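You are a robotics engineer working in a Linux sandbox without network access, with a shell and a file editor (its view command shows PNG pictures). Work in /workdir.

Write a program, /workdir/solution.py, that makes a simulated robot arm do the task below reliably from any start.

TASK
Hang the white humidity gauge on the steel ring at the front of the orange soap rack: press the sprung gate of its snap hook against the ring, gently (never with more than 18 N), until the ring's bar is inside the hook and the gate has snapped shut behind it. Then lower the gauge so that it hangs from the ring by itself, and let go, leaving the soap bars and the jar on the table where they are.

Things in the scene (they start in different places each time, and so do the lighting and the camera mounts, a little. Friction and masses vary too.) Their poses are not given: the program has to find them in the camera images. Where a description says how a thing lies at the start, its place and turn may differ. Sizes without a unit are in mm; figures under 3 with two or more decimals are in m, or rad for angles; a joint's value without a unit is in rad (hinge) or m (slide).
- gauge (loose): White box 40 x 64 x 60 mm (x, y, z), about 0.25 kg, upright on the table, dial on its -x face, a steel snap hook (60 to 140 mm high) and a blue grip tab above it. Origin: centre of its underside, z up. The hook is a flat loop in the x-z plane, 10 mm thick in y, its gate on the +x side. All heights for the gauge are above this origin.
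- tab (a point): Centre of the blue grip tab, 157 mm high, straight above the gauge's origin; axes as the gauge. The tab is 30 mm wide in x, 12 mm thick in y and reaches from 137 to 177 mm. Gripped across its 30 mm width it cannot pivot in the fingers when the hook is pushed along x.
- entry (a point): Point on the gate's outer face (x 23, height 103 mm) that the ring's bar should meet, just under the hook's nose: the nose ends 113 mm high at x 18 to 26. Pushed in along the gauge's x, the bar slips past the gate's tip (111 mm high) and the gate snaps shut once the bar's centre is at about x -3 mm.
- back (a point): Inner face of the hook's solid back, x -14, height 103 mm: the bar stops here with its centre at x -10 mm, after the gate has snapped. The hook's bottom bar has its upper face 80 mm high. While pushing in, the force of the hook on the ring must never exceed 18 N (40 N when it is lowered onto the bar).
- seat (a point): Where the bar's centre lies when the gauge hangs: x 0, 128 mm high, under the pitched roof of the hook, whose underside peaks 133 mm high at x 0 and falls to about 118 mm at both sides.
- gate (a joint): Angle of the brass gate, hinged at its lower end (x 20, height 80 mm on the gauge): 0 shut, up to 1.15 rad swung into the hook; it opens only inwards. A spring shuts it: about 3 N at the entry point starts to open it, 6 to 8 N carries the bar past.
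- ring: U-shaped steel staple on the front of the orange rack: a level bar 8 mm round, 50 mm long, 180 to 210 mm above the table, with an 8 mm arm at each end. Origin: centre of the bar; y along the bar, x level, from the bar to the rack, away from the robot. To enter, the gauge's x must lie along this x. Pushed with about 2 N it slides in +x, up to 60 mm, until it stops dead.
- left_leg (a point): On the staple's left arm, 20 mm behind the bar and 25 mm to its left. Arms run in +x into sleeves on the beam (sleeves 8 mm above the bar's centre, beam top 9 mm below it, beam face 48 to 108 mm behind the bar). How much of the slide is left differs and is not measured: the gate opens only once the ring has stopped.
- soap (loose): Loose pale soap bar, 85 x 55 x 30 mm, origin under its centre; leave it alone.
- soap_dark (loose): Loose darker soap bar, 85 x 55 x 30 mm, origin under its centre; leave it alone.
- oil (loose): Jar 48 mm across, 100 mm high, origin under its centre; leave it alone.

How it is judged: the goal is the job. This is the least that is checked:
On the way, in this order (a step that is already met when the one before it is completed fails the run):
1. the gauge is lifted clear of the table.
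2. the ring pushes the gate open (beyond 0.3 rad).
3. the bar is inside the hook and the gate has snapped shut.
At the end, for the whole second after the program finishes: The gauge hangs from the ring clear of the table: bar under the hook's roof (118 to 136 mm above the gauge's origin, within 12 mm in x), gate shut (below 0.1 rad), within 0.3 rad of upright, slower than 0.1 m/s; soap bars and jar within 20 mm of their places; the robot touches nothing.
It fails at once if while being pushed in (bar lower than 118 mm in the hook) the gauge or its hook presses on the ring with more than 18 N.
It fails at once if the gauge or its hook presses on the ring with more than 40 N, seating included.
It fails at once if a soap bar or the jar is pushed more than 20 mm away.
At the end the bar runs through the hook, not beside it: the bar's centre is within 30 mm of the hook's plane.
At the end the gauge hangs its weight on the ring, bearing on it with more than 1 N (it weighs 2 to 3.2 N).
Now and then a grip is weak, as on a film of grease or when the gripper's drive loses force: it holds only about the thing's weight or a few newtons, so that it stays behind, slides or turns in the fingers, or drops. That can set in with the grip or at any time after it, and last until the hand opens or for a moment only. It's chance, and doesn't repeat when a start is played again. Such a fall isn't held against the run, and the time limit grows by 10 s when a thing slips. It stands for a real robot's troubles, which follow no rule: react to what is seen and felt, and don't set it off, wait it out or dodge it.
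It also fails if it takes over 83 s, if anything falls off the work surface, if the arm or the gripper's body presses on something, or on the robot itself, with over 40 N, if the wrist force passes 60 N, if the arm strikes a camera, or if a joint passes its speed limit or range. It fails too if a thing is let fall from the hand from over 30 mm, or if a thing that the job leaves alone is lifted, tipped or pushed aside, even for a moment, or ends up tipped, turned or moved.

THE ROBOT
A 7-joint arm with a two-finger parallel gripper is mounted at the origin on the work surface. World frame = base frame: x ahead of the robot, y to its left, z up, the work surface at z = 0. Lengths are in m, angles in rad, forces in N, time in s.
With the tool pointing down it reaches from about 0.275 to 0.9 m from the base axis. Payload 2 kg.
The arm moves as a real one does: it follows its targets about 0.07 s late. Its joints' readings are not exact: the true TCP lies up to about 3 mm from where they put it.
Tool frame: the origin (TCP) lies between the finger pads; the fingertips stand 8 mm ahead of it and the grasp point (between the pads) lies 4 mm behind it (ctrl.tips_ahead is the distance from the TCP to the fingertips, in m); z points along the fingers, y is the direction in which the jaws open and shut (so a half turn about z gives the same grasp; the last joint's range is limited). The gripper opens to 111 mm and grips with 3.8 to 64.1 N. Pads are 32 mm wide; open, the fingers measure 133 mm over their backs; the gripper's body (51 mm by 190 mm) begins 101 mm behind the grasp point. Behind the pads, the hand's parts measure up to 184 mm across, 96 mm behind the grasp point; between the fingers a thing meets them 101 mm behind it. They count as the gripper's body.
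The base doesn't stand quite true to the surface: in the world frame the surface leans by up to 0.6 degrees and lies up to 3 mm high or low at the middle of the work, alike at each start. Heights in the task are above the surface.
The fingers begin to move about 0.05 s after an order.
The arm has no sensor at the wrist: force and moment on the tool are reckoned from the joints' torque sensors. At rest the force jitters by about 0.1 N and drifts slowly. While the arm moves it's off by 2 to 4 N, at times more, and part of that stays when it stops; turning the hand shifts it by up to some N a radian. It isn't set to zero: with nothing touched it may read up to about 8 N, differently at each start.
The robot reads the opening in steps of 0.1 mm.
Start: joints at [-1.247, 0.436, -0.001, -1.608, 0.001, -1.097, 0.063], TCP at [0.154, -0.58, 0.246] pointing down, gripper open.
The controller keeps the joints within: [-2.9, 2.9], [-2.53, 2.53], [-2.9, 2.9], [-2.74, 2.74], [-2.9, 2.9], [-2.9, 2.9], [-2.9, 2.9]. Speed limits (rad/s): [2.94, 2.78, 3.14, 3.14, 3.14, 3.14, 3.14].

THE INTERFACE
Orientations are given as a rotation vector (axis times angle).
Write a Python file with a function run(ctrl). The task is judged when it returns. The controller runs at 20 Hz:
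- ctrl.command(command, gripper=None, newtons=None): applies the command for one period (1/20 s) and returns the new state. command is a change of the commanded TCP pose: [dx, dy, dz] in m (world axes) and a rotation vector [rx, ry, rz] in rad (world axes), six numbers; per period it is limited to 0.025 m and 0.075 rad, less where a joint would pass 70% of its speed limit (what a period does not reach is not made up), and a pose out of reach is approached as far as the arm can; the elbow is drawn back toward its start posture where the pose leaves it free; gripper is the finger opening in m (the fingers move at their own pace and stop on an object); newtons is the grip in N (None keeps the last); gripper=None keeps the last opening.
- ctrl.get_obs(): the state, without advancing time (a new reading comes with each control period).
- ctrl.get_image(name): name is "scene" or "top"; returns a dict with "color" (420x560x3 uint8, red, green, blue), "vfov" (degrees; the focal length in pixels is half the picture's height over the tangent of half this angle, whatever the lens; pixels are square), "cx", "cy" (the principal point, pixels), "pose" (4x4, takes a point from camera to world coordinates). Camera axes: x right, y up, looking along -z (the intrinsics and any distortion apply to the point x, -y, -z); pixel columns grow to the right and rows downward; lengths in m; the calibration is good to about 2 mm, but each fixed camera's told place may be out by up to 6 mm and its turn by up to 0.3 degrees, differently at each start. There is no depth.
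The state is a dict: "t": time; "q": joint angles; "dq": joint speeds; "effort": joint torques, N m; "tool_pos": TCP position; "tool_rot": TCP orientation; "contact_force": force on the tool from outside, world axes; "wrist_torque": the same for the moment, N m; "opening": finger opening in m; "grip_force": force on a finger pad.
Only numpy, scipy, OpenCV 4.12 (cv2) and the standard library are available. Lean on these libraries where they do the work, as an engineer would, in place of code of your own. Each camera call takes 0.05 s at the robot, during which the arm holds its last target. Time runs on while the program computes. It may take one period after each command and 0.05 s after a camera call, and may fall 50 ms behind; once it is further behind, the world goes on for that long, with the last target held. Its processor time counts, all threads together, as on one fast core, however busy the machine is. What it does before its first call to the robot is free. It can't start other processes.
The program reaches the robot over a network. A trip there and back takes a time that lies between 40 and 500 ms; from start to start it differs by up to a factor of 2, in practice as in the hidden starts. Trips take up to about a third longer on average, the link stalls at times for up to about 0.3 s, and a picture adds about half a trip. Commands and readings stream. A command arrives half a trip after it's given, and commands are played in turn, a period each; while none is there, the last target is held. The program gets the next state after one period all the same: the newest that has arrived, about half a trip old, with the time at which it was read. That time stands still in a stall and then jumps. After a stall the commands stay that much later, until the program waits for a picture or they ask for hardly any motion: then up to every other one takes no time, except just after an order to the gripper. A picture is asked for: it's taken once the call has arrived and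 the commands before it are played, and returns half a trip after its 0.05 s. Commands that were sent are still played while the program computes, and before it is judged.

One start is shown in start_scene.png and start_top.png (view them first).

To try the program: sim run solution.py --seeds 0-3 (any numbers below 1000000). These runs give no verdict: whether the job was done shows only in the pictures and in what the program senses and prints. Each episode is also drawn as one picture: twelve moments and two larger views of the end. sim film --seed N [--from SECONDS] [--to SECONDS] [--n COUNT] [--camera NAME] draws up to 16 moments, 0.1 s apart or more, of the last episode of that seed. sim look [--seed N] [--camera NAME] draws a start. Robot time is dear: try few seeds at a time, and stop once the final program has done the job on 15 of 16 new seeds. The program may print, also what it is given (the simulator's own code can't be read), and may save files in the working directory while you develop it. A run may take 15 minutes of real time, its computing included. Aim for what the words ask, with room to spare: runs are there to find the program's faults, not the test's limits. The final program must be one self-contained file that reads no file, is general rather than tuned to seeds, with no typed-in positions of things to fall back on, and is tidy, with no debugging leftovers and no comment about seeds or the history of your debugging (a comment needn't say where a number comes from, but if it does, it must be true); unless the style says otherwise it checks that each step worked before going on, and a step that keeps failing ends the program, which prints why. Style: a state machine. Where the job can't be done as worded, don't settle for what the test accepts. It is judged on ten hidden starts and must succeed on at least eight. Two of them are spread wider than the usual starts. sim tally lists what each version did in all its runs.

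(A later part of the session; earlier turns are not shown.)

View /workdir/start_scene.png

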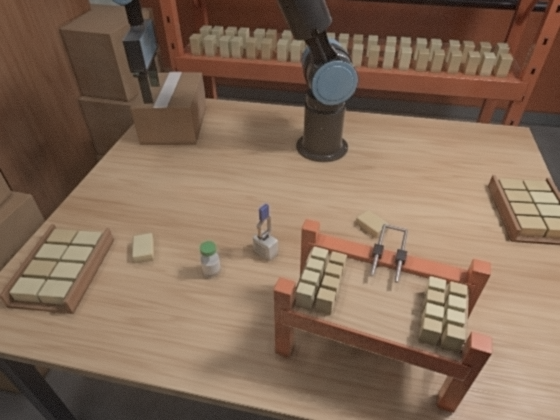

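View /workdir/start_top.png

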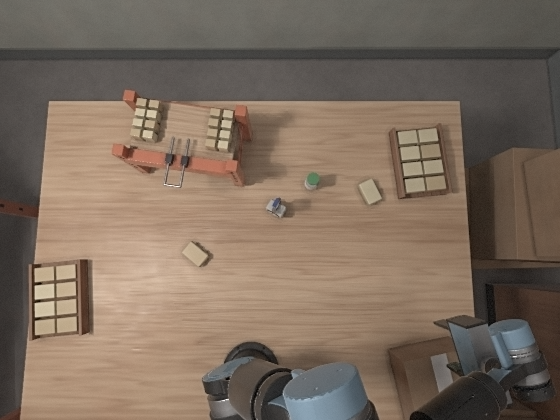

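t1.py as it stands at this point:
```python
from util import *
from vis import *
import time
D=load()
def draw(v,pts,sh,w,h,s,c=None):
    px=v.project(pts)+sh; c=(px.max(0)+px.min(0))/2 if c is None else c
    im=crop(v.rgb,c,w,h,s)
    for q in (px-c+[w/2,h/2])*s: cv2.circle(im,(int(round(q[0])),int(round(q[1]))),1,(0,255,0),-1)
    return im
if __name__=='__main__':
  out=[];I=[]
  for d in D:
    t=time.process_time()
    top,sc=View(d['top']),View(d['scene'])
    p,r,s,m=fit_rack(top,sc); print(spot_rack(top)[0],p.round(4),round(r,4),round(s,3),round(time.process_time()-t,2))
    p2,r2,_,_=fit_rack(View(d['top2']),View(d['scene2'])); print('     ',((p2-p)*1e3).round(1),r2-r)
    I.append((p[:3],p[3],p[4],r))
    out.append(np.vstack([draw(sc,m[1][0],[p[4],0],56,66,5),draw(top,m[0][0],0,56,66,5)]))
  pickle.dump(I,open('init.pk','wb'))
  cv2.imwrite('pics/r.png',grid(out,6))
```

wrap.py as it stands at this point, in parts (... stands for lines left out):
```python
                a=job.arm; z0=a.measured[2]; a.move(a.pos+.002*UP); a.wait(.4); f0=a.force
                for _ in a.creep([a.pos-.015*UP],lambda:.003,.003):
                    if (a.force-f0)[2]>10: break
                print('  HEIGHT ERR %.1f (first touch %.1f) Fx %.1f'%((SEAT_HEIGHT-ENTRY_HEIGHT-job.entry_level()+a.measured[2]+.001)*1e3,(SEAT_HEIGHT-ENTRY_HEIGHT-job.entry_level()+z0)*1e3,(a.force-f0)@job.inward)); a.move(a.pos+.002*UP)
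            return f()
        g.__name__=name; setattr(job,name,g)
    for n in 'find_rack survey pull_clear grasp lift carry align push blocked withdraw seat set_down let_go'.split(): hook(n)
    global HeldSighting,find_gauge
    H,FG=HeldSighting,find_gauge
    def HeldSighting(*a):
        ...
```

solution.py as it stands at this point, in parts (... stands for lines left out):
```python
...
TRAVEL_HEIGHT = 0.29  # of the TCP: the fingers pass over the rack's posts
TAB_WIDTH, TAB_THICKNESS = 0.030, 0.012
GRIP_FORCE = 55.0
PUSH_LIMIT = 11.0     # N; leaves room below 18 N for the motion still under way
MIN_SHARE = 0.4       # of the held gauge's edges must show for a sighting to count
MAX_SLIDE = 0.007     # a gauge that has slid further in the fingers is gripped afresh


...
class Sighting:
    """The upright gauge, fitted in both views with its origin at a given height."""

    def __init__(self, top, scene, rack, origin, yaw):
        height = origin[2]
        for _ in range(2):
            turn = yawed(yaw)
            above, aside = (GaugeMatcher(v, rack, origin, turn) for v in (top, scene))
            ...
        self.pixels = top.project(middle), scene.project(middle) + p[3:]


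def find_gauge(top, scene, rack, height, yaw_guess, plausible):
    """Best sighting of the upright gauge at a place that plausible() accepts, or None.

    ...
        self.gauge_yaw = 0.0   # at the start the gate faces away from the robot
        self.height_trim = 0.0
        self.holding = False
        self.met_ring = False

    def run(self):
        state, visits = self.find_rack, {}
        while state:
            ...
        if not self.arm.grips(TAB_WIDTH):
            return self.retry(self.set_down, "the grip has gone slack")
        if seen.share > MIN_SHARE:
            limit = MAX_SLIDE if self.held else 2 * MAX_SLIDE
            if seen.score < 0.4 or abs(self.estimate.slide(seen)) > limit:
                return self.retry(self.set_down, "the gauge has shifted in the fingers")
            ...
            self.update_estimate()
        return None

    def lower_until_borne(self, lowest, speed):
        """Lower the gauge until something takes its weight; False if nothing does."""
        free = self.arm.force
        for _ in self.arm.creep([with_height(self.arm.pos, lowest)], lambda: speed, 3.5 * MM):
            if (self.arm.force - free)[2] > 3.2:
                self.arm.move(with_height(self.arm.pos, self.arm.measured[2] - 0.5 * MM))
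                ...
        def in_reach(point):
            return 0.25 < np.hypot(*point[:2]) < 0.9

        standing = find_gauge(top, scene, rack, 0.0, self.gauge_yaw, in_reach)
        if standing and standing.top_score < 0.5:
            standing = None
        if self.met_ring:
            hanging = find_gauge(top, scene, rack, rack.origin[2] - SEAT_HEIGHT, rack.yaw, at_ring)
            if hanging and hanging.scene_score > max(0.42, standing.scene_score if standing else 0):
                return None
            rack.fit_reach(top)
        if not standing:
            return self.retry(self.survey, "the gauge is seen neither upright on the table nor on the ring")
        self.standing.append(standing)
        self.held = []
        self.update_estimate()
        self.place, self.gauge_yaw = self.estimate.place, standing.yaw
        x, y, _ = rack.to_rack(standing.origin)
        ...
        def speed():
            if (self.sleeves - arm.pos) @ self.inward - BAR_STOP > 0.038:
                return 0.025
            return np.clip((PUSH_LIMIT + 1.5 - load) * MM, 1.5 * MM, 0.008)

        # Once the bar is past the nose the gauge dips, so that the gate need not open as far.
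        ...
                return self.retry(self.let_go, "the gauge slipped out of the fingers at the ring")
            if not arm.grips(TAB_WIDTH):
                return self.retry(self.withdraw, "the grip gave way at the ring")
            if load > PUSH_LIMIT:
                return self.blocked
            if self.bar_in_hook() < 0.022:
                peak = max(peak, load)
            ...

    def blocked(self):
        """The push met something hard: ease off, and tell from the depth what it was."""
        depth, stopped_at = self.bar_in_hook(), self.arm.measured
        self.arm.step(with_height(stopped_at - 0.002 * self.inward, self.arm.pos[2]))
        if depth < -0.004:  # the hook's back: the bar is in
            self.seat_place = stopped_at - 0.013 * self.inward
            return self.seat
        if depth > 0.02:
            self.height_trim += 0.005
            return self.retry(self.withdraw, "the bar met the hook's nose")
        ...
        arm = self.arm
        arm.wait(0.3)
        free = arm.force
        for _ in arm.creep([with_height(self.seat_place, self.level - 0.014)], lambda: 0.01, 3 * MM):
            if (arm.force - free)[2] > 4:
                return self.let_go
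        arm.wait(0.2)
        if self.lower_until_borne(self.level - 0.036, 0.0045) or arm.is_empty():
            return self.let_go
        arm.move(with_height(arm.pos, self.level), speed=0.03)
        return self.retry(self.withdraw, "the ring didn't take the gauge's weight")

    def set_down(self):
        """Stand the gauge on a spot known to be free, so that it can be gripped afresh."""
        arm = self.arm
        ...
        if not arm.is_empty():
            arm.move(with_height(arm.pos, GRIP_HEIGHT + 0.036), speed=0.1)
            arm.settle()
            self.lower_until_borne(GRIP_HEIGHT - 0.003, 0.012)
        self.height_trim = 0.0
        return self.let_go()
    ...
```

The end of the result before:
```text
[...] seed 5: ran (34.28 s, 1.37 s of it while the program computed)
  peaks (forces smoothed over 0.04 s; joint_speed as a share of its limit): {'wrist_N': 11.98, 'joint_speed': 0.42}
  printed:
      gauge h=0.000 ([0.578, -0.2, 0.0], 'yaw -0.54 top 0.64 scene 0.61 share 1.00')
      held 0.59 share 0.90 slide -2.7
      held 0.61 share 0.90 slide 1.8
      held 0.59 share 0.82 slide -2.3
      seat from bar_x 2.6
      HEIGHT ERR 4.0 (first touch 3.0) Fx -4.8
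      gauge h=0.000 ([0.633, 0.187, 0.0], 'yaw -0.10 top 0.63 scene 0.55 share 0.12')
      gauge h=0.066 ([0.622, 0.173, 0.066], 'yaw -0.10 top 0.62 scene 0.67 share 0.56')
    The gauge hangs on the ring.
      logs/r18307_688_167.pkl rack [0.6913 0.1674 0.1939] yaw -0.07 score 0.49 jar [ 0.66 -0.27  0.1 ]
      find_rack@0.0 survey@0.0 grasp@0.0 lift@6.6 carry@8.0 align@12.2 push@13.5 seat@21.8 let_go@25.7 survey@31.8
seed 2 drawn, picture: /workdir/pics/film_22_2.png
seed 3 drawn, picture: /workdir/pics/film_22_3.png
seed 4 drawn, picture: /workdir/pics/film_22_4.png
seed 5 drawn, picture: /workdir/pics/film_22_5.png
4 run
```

```bash
cd /workdir; python3 plot.py logs/r18321* logs/r18308* >/dev/null; cp pics/p.png pics/p1.png;  python3 plot.py logs/r18336* logs/r18307* >/dev/null
```

View /workdir/pics/p1.png

View /workdir/pics/p.png

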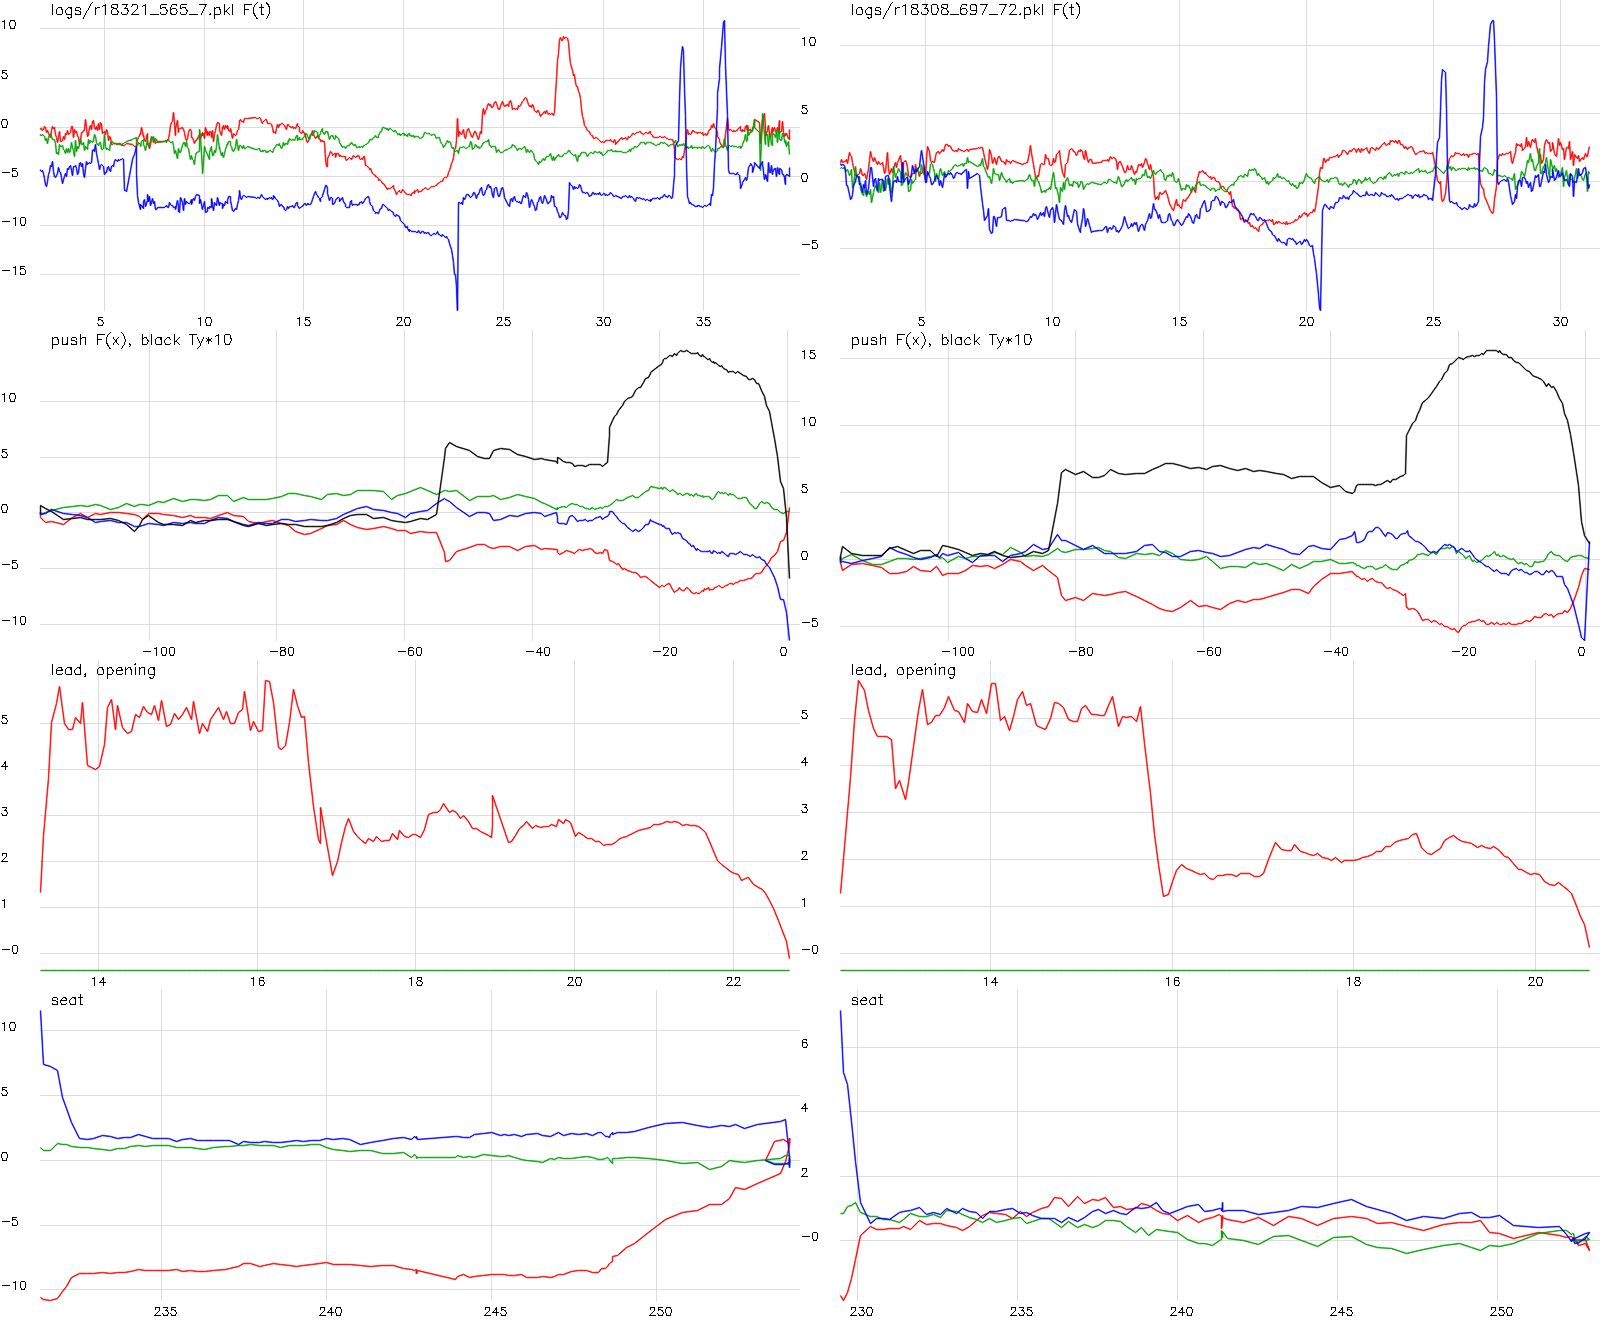

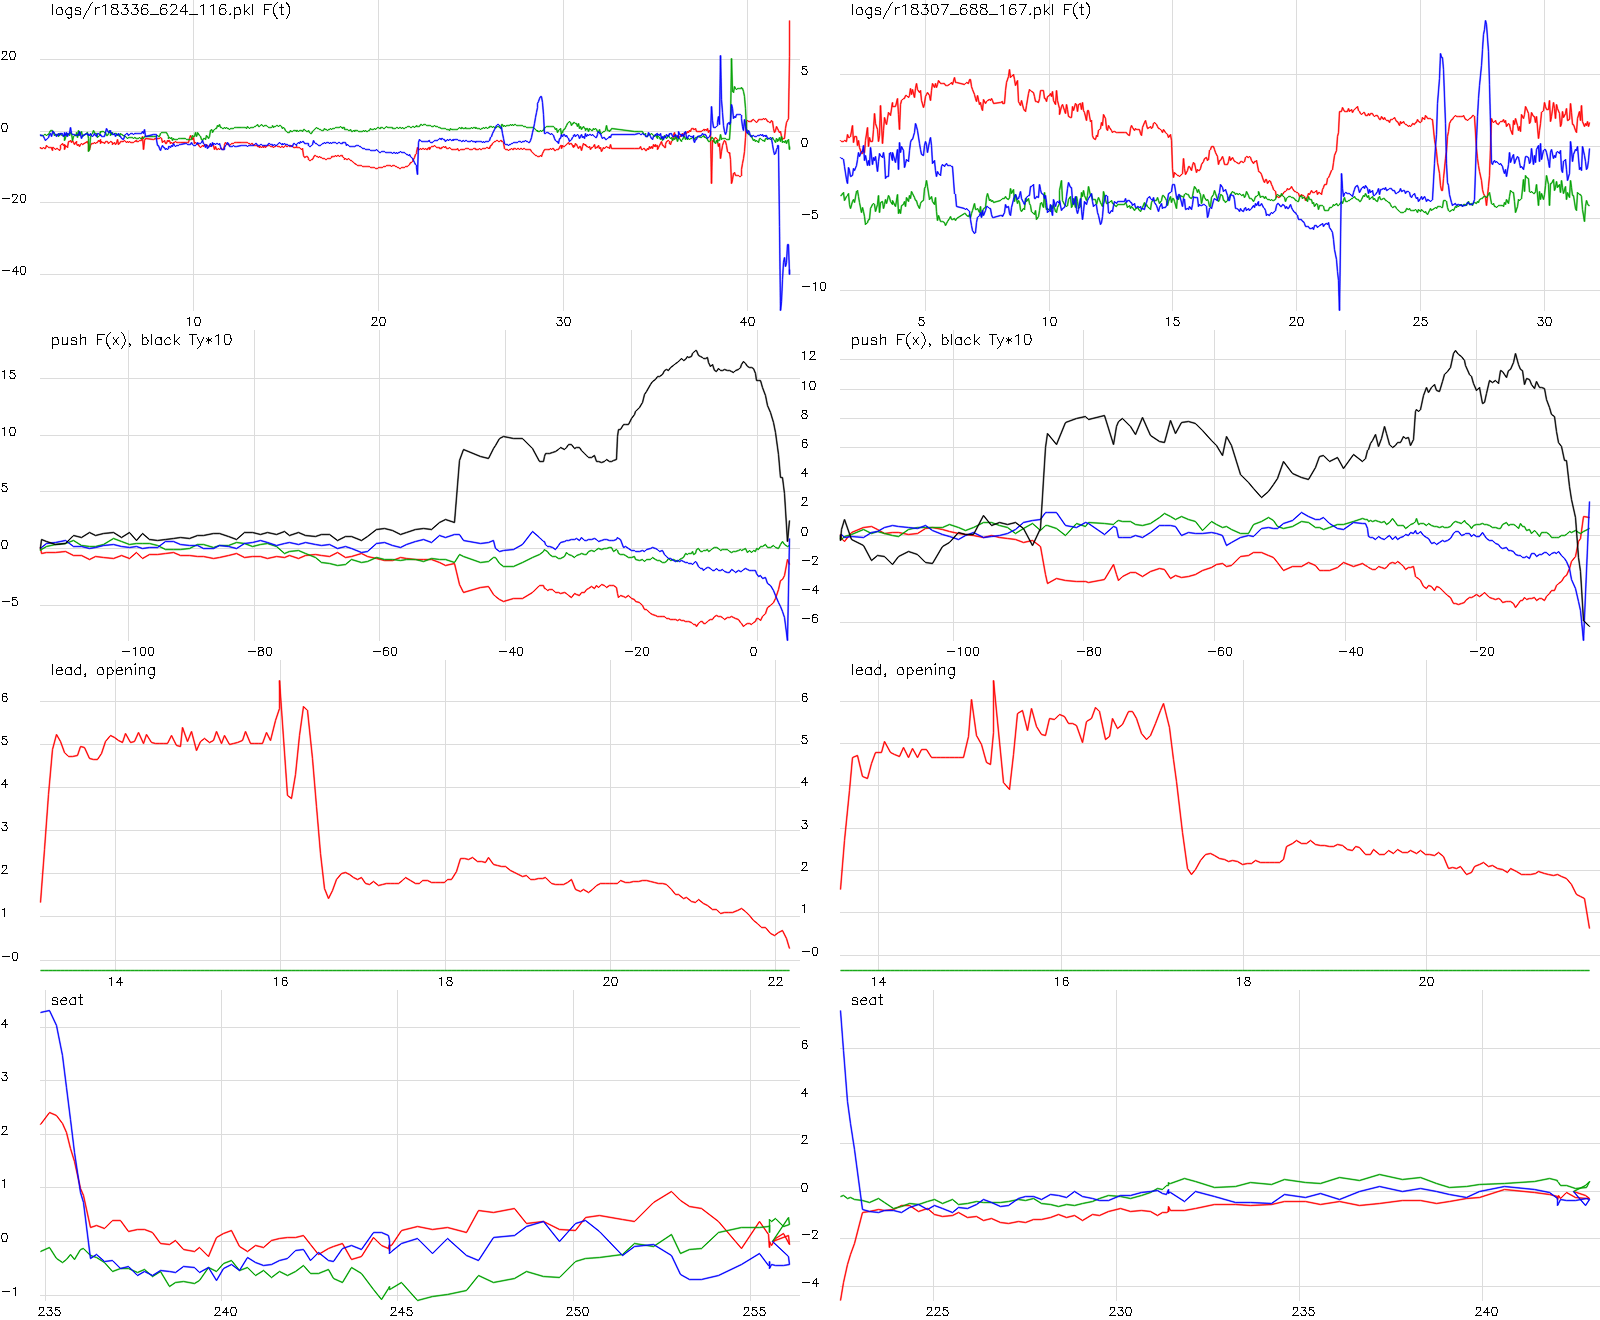

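```bash
cd /workdir; cat > ed.py <<'E'
class Ed:
    def __init__(s,f): s.f=f; s.s=open(f).read()
    def rep(s,a,b):
        assert s.s.count(a)==1,(a,s.s.count(a)); s.s=s.s.replace(a,b)
    def between(s,a,b,new):
        i=s.s.index(a);j=s.s.index(b,i); s.s=s.s[:i]+new+s.s[j:]
    def save(s): open(s.f,'w').write(s.s)
E
python3 - <<'E'
from ed import Ed
e=Ed('solution.py')
e.rep("MAX_SLIDE = 0.007 ","MAX_SLIDE = 0.009 ")
e.rep("else 2 * MAX_SLIDE","else 1.5 * MAX_SLIDE")
e.rep("PUSH_LIMIT = 11.0     # N; leaves room below 18 N for the motion still under way","PUSH_LIMIT = 10.5     # N along the push; leaves room below 18 N for the motion still under way\nLOAD_LIMIT = 14.0     # N in all; the gate's tip briefly pulls down as it passes the bar")
e.rep("            if load > PUSH_LIMIT:\n","            if -felt @ self.inward > PUSH_LIMIT or load > LOAD_LIMIT:\n")
e.rep("(PUSH_LIMIT + 1.5 - load) * MM, 1.5 * MM","(PUSH_LIMIT + 2 - load) * MM, 2 * MM")
e.rep("""        if depth < -0.004:  # the hook's back: the bar is in
            self.seat_place = stopped_at - 0.013 * self.inward
            return self.seat
""","""        if depth < 0.005:  # the hook's back, or the gate's tip, which lowering sets free
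            self.seat_place = self.before_sleeves(BAR_STOP + 0.001, 0)
            return self.seat
""")
e.rep("""        depth, stopped_at = self.bar_in_hook(), self.arm.measured
        self.arm.step(with_height(stopped_at - 0.002 * self.inward, self.arm.pos[2]))
""","""        depth = self.bar_in_hook()
        self.arm.step(with_height(self.arm.measured - 0.002 * self.inward, self.arm.pos[2]))
""")
e.rep("""    def __init__(self, top, scene, rack, origin, yaw):
        height = origin[2]
""","""    def __init__(self, top, scene, rack, origin, yaw):
        height = origin[2]
""")
e.rep("""def find_gauge(""","""def hanging_score(scene, rack, sighting):
    \"\"\"How well the scene view shows a gauge that was sighted from above as hanging on the ring.\"\"\"
    pose = sighting.origin, yawed(sighting.yaw)
    shifts = pixel_window(2) + rack.pixels[1] - scene.project(rack.origin)
    return GaugeMatcher(scene, rack, *pose).score(*pose, shifts).max()


def find_gauge(""")
e.between("        standing = find_gauge(top","        self.standing.append",'''        if self.met_ring:
            hanging = find_gauge(top, scene, rack, rack.origin[2] - SEAT_HEIGHT, rack.yaw, at_ring)
            if hanging and hanging_score(scene, rack, hanging) > (0.40 if self.seated else 0.46):
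                return None
            self.seated = False
            rack.fit_reach(top)
        standing = find_gauge(top, scene, rack, 0.0, self.gauge_yaw, in_reach)
        if not standing or standing.top_score < 0.5:
            return self.retry(self.survey, "the gauge is seen neither upright on the table nor on the ring")
''')
e.rep("        self.met_ring = False\n","        self.met_ring = False\n        self.seated = False    # the ring was felt to take the gauge's weight\n")
e.between("        for _ in arm.creep([with_height(self.seat_place","        arm.move(with_height(arm.pos, self.level)",'''        for _ in arm.creep([with_height(self.seat_place, self.level - 0.014)], lambda: 0.01, 3 * MM):
            if (arm.force - free)[2] > 4:
                break
        else:
            arm.wait(0.2)
            free = arm.force
        self.seated = self.lower_until_borne(self.level - 0.036, 0.0045, free) and not arm.is_empty()
        if self.seated or arm.is_empty():
            return self.let_go
''')
e.rep('''lowest, speed):
        """Lower the gauge until something takes its weight; False if nothing does."""
        free = self.arm.force
''','''lowest, speed, free):
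        """Lower the gauge until the force rises above free by its weight; False if it doesn't."""
''')
e.rep("GRIP_HEIGHT - 0.003, 0.012)","GRIP_HEIGHT - 0.003, 0.012, arm.force)")
e.save()
e=Ed('wrap.py')
e.rep("global HeldSighting,find_gauge","global HeldSighting,find_gauge,hanging_score\n    HS=hanging_score\n    def hanging_score(*a):\n        v=HS(*a); print('  hanging score %.2f'%v); return v")
e.rep("job.entry_level()+a.measured[2]","job.entry_level()+job.height_trim+a.measured[2]")
e.save()
E
cat > faults.py <<'E'

PROBE=False
def make(kind,when):
    def f(s,k):
        if 'gripper' in k:
            s.cur=k['gripper']
            if s.weak and k['gripper']>0: s.weak=False
        if s.fault is None and when(s):
            s.fault=0; print('  FAULT',kind,s.ph,round(s.job.arm.state['t'],1)); s.weak=kind=='weak'
        if s.fault is not None:
            s.fault+=1
            if kind=='drop' and 'gripper' not in k:
                if s.fault==1: k=dict(gripper=.034)
                if s.fault==8: k=dict(gripper=s.cur)
            if s.weak and s.fault==1: k=dict(gripper=0.,newtons=3.8)
        return k
    return f
atbar=lambda x:lambda s:s.ph=='push' and s.job.bar_in_hook()<x
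CASES=dict(a=make('drop',atbar(.04)),b=make('drop',lambda s:s.ph=='carry' and s.n>25),c=make('weak',atbar(.03)),d=make('drop',atbar(.015)),e=make('drop',lambda s:s.ph=='lift'),g=make('weak',atbar(.012)))
E
cat > t12.py <<'E'
import pickle,glob
from solution import *
for f in sorted(glob.glob('logs/r183*')):
    d=pickle.load(open(f,'rb'));IM=d['IM']
    top,s0=View(IM[0][2]),View(IM[1][2]);k=Rack(top,s0);t,s=View(IM[-2][2]),View(IM[-1][2])
    def at_ring(point):
        x, y, _ = k.to_rack(point); return -0.15 < x < -0.05 and abs(y) < 0.035
    h=find_gauge(t,s,k,k.origin[2]-.128,k.yaw,at_ring);print(f,hanging_score(s,k,h),hanging_score(s0,k,h))
E
python3 t12.py
for c in a:3 b:5 c:4 d:2; do (cat solution.py wrap.py faults.py; echo "FAULT=CASES['${c%:*}']") > dev_${c%:*}.py; sim run dev_${c%:*}.py --seeds ${c#*:}; done
```

```text
logs/r18307_688_167.pkl 0.65794732244692 0.16146922895678684
logs/r18308_697_72.pkl 0.6395747490585055 0.18516679085591042
logs/r18321_565_7.pkl 0.6652620038771695 0.17850363533864802
logs/r18336_624_116.pkl 0.5168557412638943 0.1702199834775003
seed 3: ran (50.68 s, 5.58 s of it while the program computed)
  peaks (forces smoothed over 0.04 s; joint_speed as a share of its limit): {'wrist_N': 3.49, 'joint_speed': 0.4}
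  printed:
      gauge h=0.000 ([0.491, -0.069, 0.0], 'yaw 0.25 top 0.70 scene 0.65 share 0.77')
      held 0.61 share 0.55 slide 0.1
      held 0.63 share 0.77 slide -0.9
      held 0.59 share 0.77 slide 2.2
      FAULT drop push 15.7
    15.9 s: the grip gave way at the ring; next: withdraw.
    16.4 s: the gauge slipped out of the fingers at the ring; next: let_go.
      gauge h=0.074 ([0.631, 0.066, 0.074], 'yaw -0.14 top 0.31 scene 0.34 share 0.50')
      hanging score 0.25
      gauge h=0.000 ([0.703, -0.274, 0.0], 'yaw 1.29 top 0.50 scene 0.34 share 0.86')
    28.0 s: the fingers did not close firmly on the tab; next: let_go.
      gauge h=0.074 ([0.631, 0.066, 0.074], 'yaw -0.14 top 0.31 scene 0.34 share 0.51')
      hanging score 0.25
      gauge h=0.000 ([0.703, -0.274, 0.0], 'yaw 1.31 top 0.50 scene 0.36 share 0.81')
    32.2 s: the gauge is seen neither upright on the table nor on the ring; next: survey.
      gauge h=0.074 ([0.632, 0.074, 0.074], 'yaw -0.13 top 0.33 scene 0.32 share 0.52')
      hanging score 0.17
      gauge h=0.000 ([0.703, -0.274, 0.0], 'yaw 1.31 top 0.50 scene 0.36 share 0.82')
    32.2 s: the gauge is seen neither upright on the table nor on the ring; next: survey.
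      gauge h=0.074 ([0.627, 0.071, 0.074], 'yaw 0.00 top 0.30 scene 0.34 share 0.57')
      hanging score 0.18
      gauge h=0.000 ([0.702, -0.273, 0.0], 'yaw 1.33 top 0.50 scene 0.36 share 0.81')
    32.2 s: the gauge is seen neither upright on the table nor on the ring; next: survey.
      gauge h=0.074 ([0.632, 0.074, 0.074], 'yaw -0.13 top 0.33 scene 0.37 share 0.52')
      hanging score 0.17
      gauge h=0.000 ([0.702, -0.274, 0.0], 'yaw 1.34 top 0.50 scene 0.36 share 0.81')
    32.2 s: the gauge is seen neither upright on the table nor on the ring; next: survey.
      gauge h=0.074 ([0.631, 0.067, 0.074], 'yaw -0.16 top 0.31 scene 0.34 share 0.52')
      hanging score 0.24
      gauge h=0.000 ([0.702, -0.273, 0.0], 'yaw 1.33 top 0.50 scene 0.36 share 0.81')
    44.0 s: the fingers did not close firmly on the tab; next: let_go.
      gauge h=0.074 ([0.632, 0.074, 0.074], 'yaw -0.17 top 0.33 scene 0.29 share 0.52')
      hanging score 0.17
      gauge h=0.000 ([0.702, -0.274, 0.0], 'yaw 1.33 top 0.49 scene 0.36 share 0.81')
    48.1 s: the gauge is seen neither upright on the table nor on the ring; next: survey.
    Giving up at 'survey': the gauge is seen neither upright on the table nor on the ring.
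      logs/r18587_697_72.pkl rack [0.701  0.0725 0.2152] yaw -0.27 score 0.53 jar [ 0.71 -0.28  0.1 ]
      find_rack@0.0 survey@0.0 grasp@0.0 lift@7.0 carry@8.8 align@11.2 push@12.3 withdraw@15.9 let_go@16.4 survey@20.4 grasp@20.4 let_go@28.0 survey@32.2 survey@32.2 survey@32.2 survey@32.2 survey@32.2 grasp@32.2 let_go@44.0 survey@48.1
seed 3 drawn, picture: /workdir/pics/film_23_3.png
1 run
seed 5: ran (46.33 s, 1.4 s of it while the program computed)
  peaks (forces smoothed over 0.04 s; joint_speed as a share of its limit): {'wrist_N': 9.06, 'joint_speed': 0.43}
  printed:
      gauge h=0.000 ([0.577, -0.2, 0.0], 'yaw -0.55 top 0.64 scene 0.61 share 1.00')
      held 0.59 share 0.90 slide -1.9
      held 0.62 share 0.90 slide 2.4
      FAULT drop carry 9.4
      held 0.27 share 0.82 slide 43.9
    13.1 s: the gauge slipped out of the fingers; next: let_go.
      gauge h=0.000 ([0.489, -0.165, 0.0], 'yaw -0.56 top 0.72 scene 0.61 share 1.00')
      held 0.59 share 0.90 slide -1.7
      held 0.60 share 0.90 slide -1.3
      held 0.59 share 0.82 slide -2.0
      seat from bar_x 4.3
      gauge h=0.066 ([0.622, 0.172, 0.066], 'yaw -0.10 top 0.62 scene 0.68 share 0.55')
      hanging score 0.67
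    The gauge hangs on the ring.
      logs/r18697_688_167.pkl rack [0.6921 0.1682 0.1937] yaw -0.07 score 0.49 jar [ 0.66 -0.27  0.1 ]
      find_rack@0.0 survey@0.0 grasp@0.0 lift@6.7 carry@8.2 align@12.3 let_go@13.1 survey@17.1 grasp@17.1 lift@22.6 carry@24.1 align@27.4 push@28.7 seat@36.4 let_go@40.1 survey@44.3
seed 5 drawn, picture: /workdir/pics/film_24_5.png
1 run
seed 4: stopped at 93.01 s: out of time (93.01 s, 1.2 s of it while the program computed)
  peaks (forces smoothed over 0.04 s; joint_speed as a share of its limit): {'wrist_N': 13.17, 'joint_speed': 0.38}
  printed:
      gauge h=0.000 ([0.487, -0.002, 0.0], 'yaw 0.45 top 0.67 scene 0.53 share 0.30')
      held 0.54 share 0.07 slide -4.5
      held 0.60 share 0.59 slide -4.2
      held 0.59 share 0.81 slide 0.4
      FAULT weak push 17.3
    17.5 s: the grip gave way at the ring; next: withdraw.
      held 0.54 share 0.81 slide -1.2
    23.3 s: the grip has gone slack; next: set_down.
      gauge h=0.084 None
      gauge h=0.000 ([0.481, -0.003, 0.0], 'yaw -0.07 top 0.66 scene 0.57 share 0.33')
      held 0.47 share 0.11 slide -15.0
      held 0.56 share 0.61 slide 6.6
      held 0.55 share 0.80 slide 2.0
    53.0 s: the bar met the gate too near its hinge; next: withdraw.
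      held 0.55 share 0.80 slide 1.0
    67.8 s: the bar met the gate too near its hinge; next: withdraw.
      held 0.55 share 0.80 slide -0.2
    82.7 s: the bar met the gate too near its hinge; next: withdraw.
      held 0.54 share 0.80 slide 0.4
    Giving up at 'push': the bar met the gate too near its hinge.
      logs/r18898_624_116.pkl rack [0.6173 0.1179 0.2083] yaw -0.07 score 0.46 jar [ 0.65 -0.26  0.1 ]
      find_rack@0.0 survey@0.0 grasp@0.0 lift@7.8 carry@9.4 align@11.6 push@12.9 withdraw@17.5 align@22.7 set_down@23.3 let_go@30.2 survey@34.4 grasp@34.4 lift@41.2 carry@43.0 align@45.1 push@46.3 blocked@53.0 withdraw@53.0 align@59.9 push@61.2 blocked@67.7 withdraw@67.8 align@74.4 push@75.9 blocked@82.6 withdraw@82.7 align@88.3 set_down@89.5
seed 4 drawn, picture: /workdir/pics/film_25_4.png
1 run
seed 2: ran (34.15 s, 1.12 s of it while the program computed)
  peaks (forces smoothed over 0.04 s; joint_speed as a share of its limit): {'wrist_N': 19.08, 'joint_speed': 0.4}
  printed:
      gauge h=0.000 ([0.507, -0.273, 0.0], 'yaw -0.24 top 0.68 scene 0.64 share 0.81')
      held 0.59 share 0.68 slide -0.4
      held 0.61 share 0.77 slide -2.4
      held 0.64 share 0.80 slide 4.4
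      FAULT drop push 20.4
    20.7 s: the grip gave way at the ring; next: withdraw.
      seat from bar_x 68.1
      gauge h=0.077 ([0.44, 0.002, 0.077], 'yaw 0.03 top 0.67 scene 0.69 share 0.83')
      hanging score 0.69
    The gauge hangs on the ring.
      logs/r18989_565_7.pkl rack [0.5619 0.0086 0.2053] yaw 0.02 score 0.55 jar [ 0.71 -0.3   0.1 ]
      find_rack@0.0 survey@0.0 grasp@0.0 lift@6.5 carry@8.0 align@11.6 push@13.4 withdraw@20.7 seat@27.6 let_go@28.4 survey@31.8
seed 2 drawn, picture: /workdir/pics/film_26_2.png
1 run
```

View /workdir/pics/film_23_3.png

```bash
cd /workdir; python3 plot.py logs/r18898* logs/r18989* >/dev/null; cat > t13.py <<'E'
import pickle,sys,glob
from t1 import crop,grid,cv2
import solution as S
d=pickle.load(open(glob.glob('logs/r18898*')[0],'rb'));out=[]
for ph,n,im,o in d['IM']:
    if ph in('grasp','lift','align'): out.append(crop(im['color'],S.View(im).project(o['tool_pos']-[0,0,.06]),54,80,6)); print(ph,o['opening'],o['tool_pos'])
cv2.imwrite('pics/g.png',grid(out,5))
E
python3 t13.py
```

View /workdir/pics/p.png

View /workdir/pics/g.png

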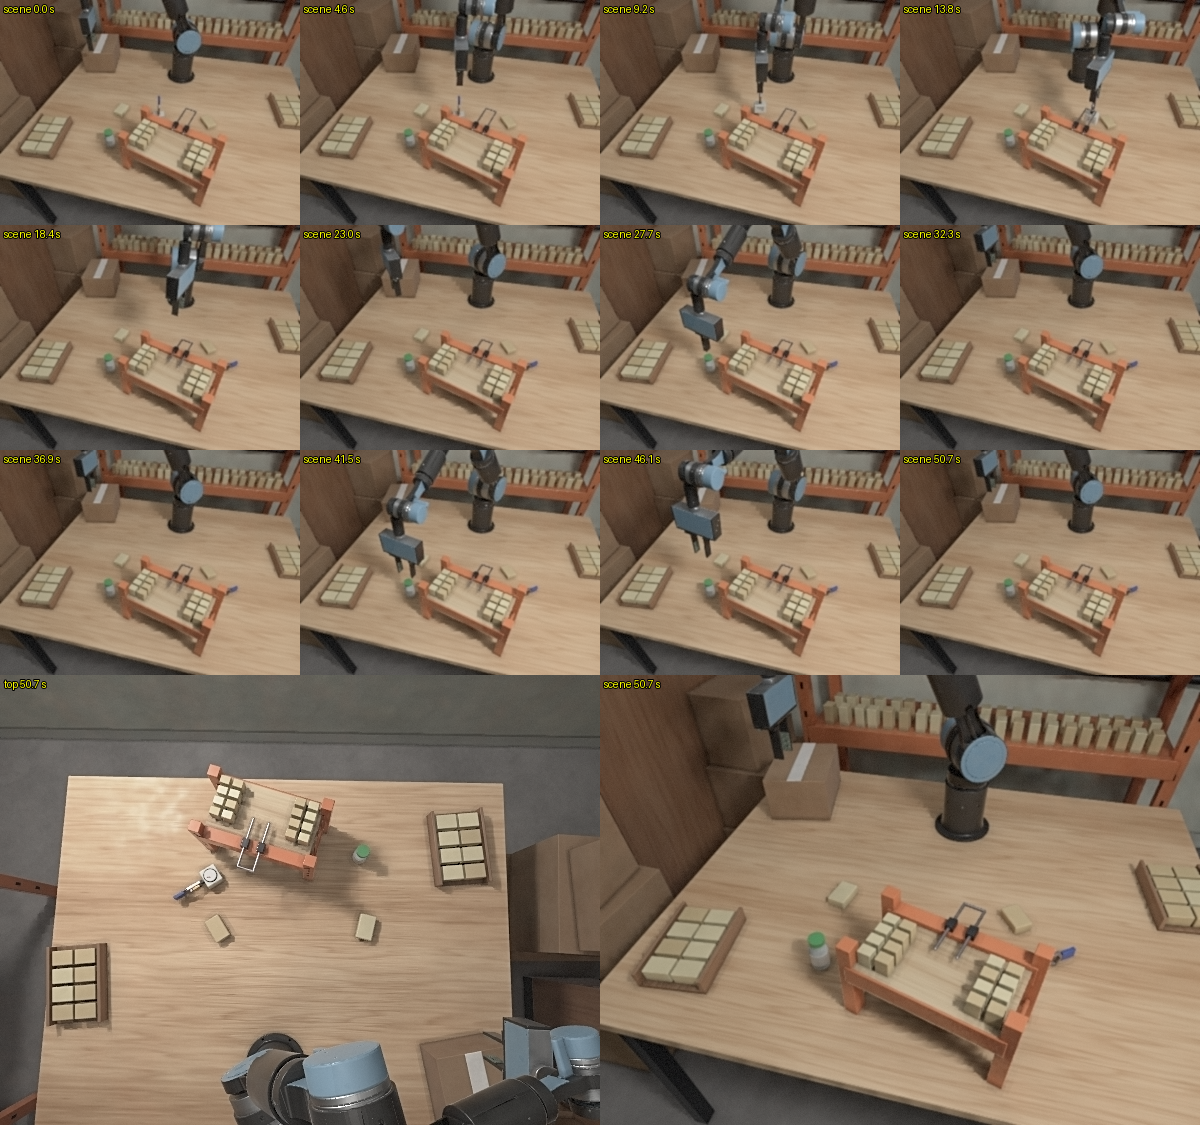

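```text
grasp 0.029768 [ 0.48616149 -0.00258901  0.15337125]
lift 0.029768 [ 0.4861304  -0.00261397  0.22338374]
align 0.029768 [0.44128953 0.13190529 0.25904117]
align 0.030012 [0.4411232  0.13271527 0.25907893]
grasp 0.02989 [ 0.47938526 -0.00385281  0.15339518]
lift 0.029646 [ 0.4795386  -0.00387379  0.22339801]
align 0.029646 [0.43353493 0.13041041 0.25972881]
align 0.029646 [0.43258728 0.13087136 0.25942916]
align 0.029646 [0.43269859 0.13104822 0.2560005 ]
align 0.029646 [0.43247151 0.13088409 0.25219527]
Traceback (most recent call last):
  File "/workdir/plot.py", line 22, in <module>
    cols.append(np.vstack([panel(t,F.T,title=f+' F(t)'),panel(x[m],list(F[m].T-F[m][0][:,None])+[(T[m,1]-T[m][0,1])*10],title='push F(x), black Ty*10'),panel(t[m],[(C-P)[m]@X*1e3,g('opening')[m]*1e3-30],title='lead, opening'),panel(P[s,2]*1e3,F[s].T-F[s][0][:,None],title='seat')]))
                                                                                                                                                                                                                                                          ~~~~^^^
IndexError: index 0 is out of bounds for axis 0 with size 0
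```

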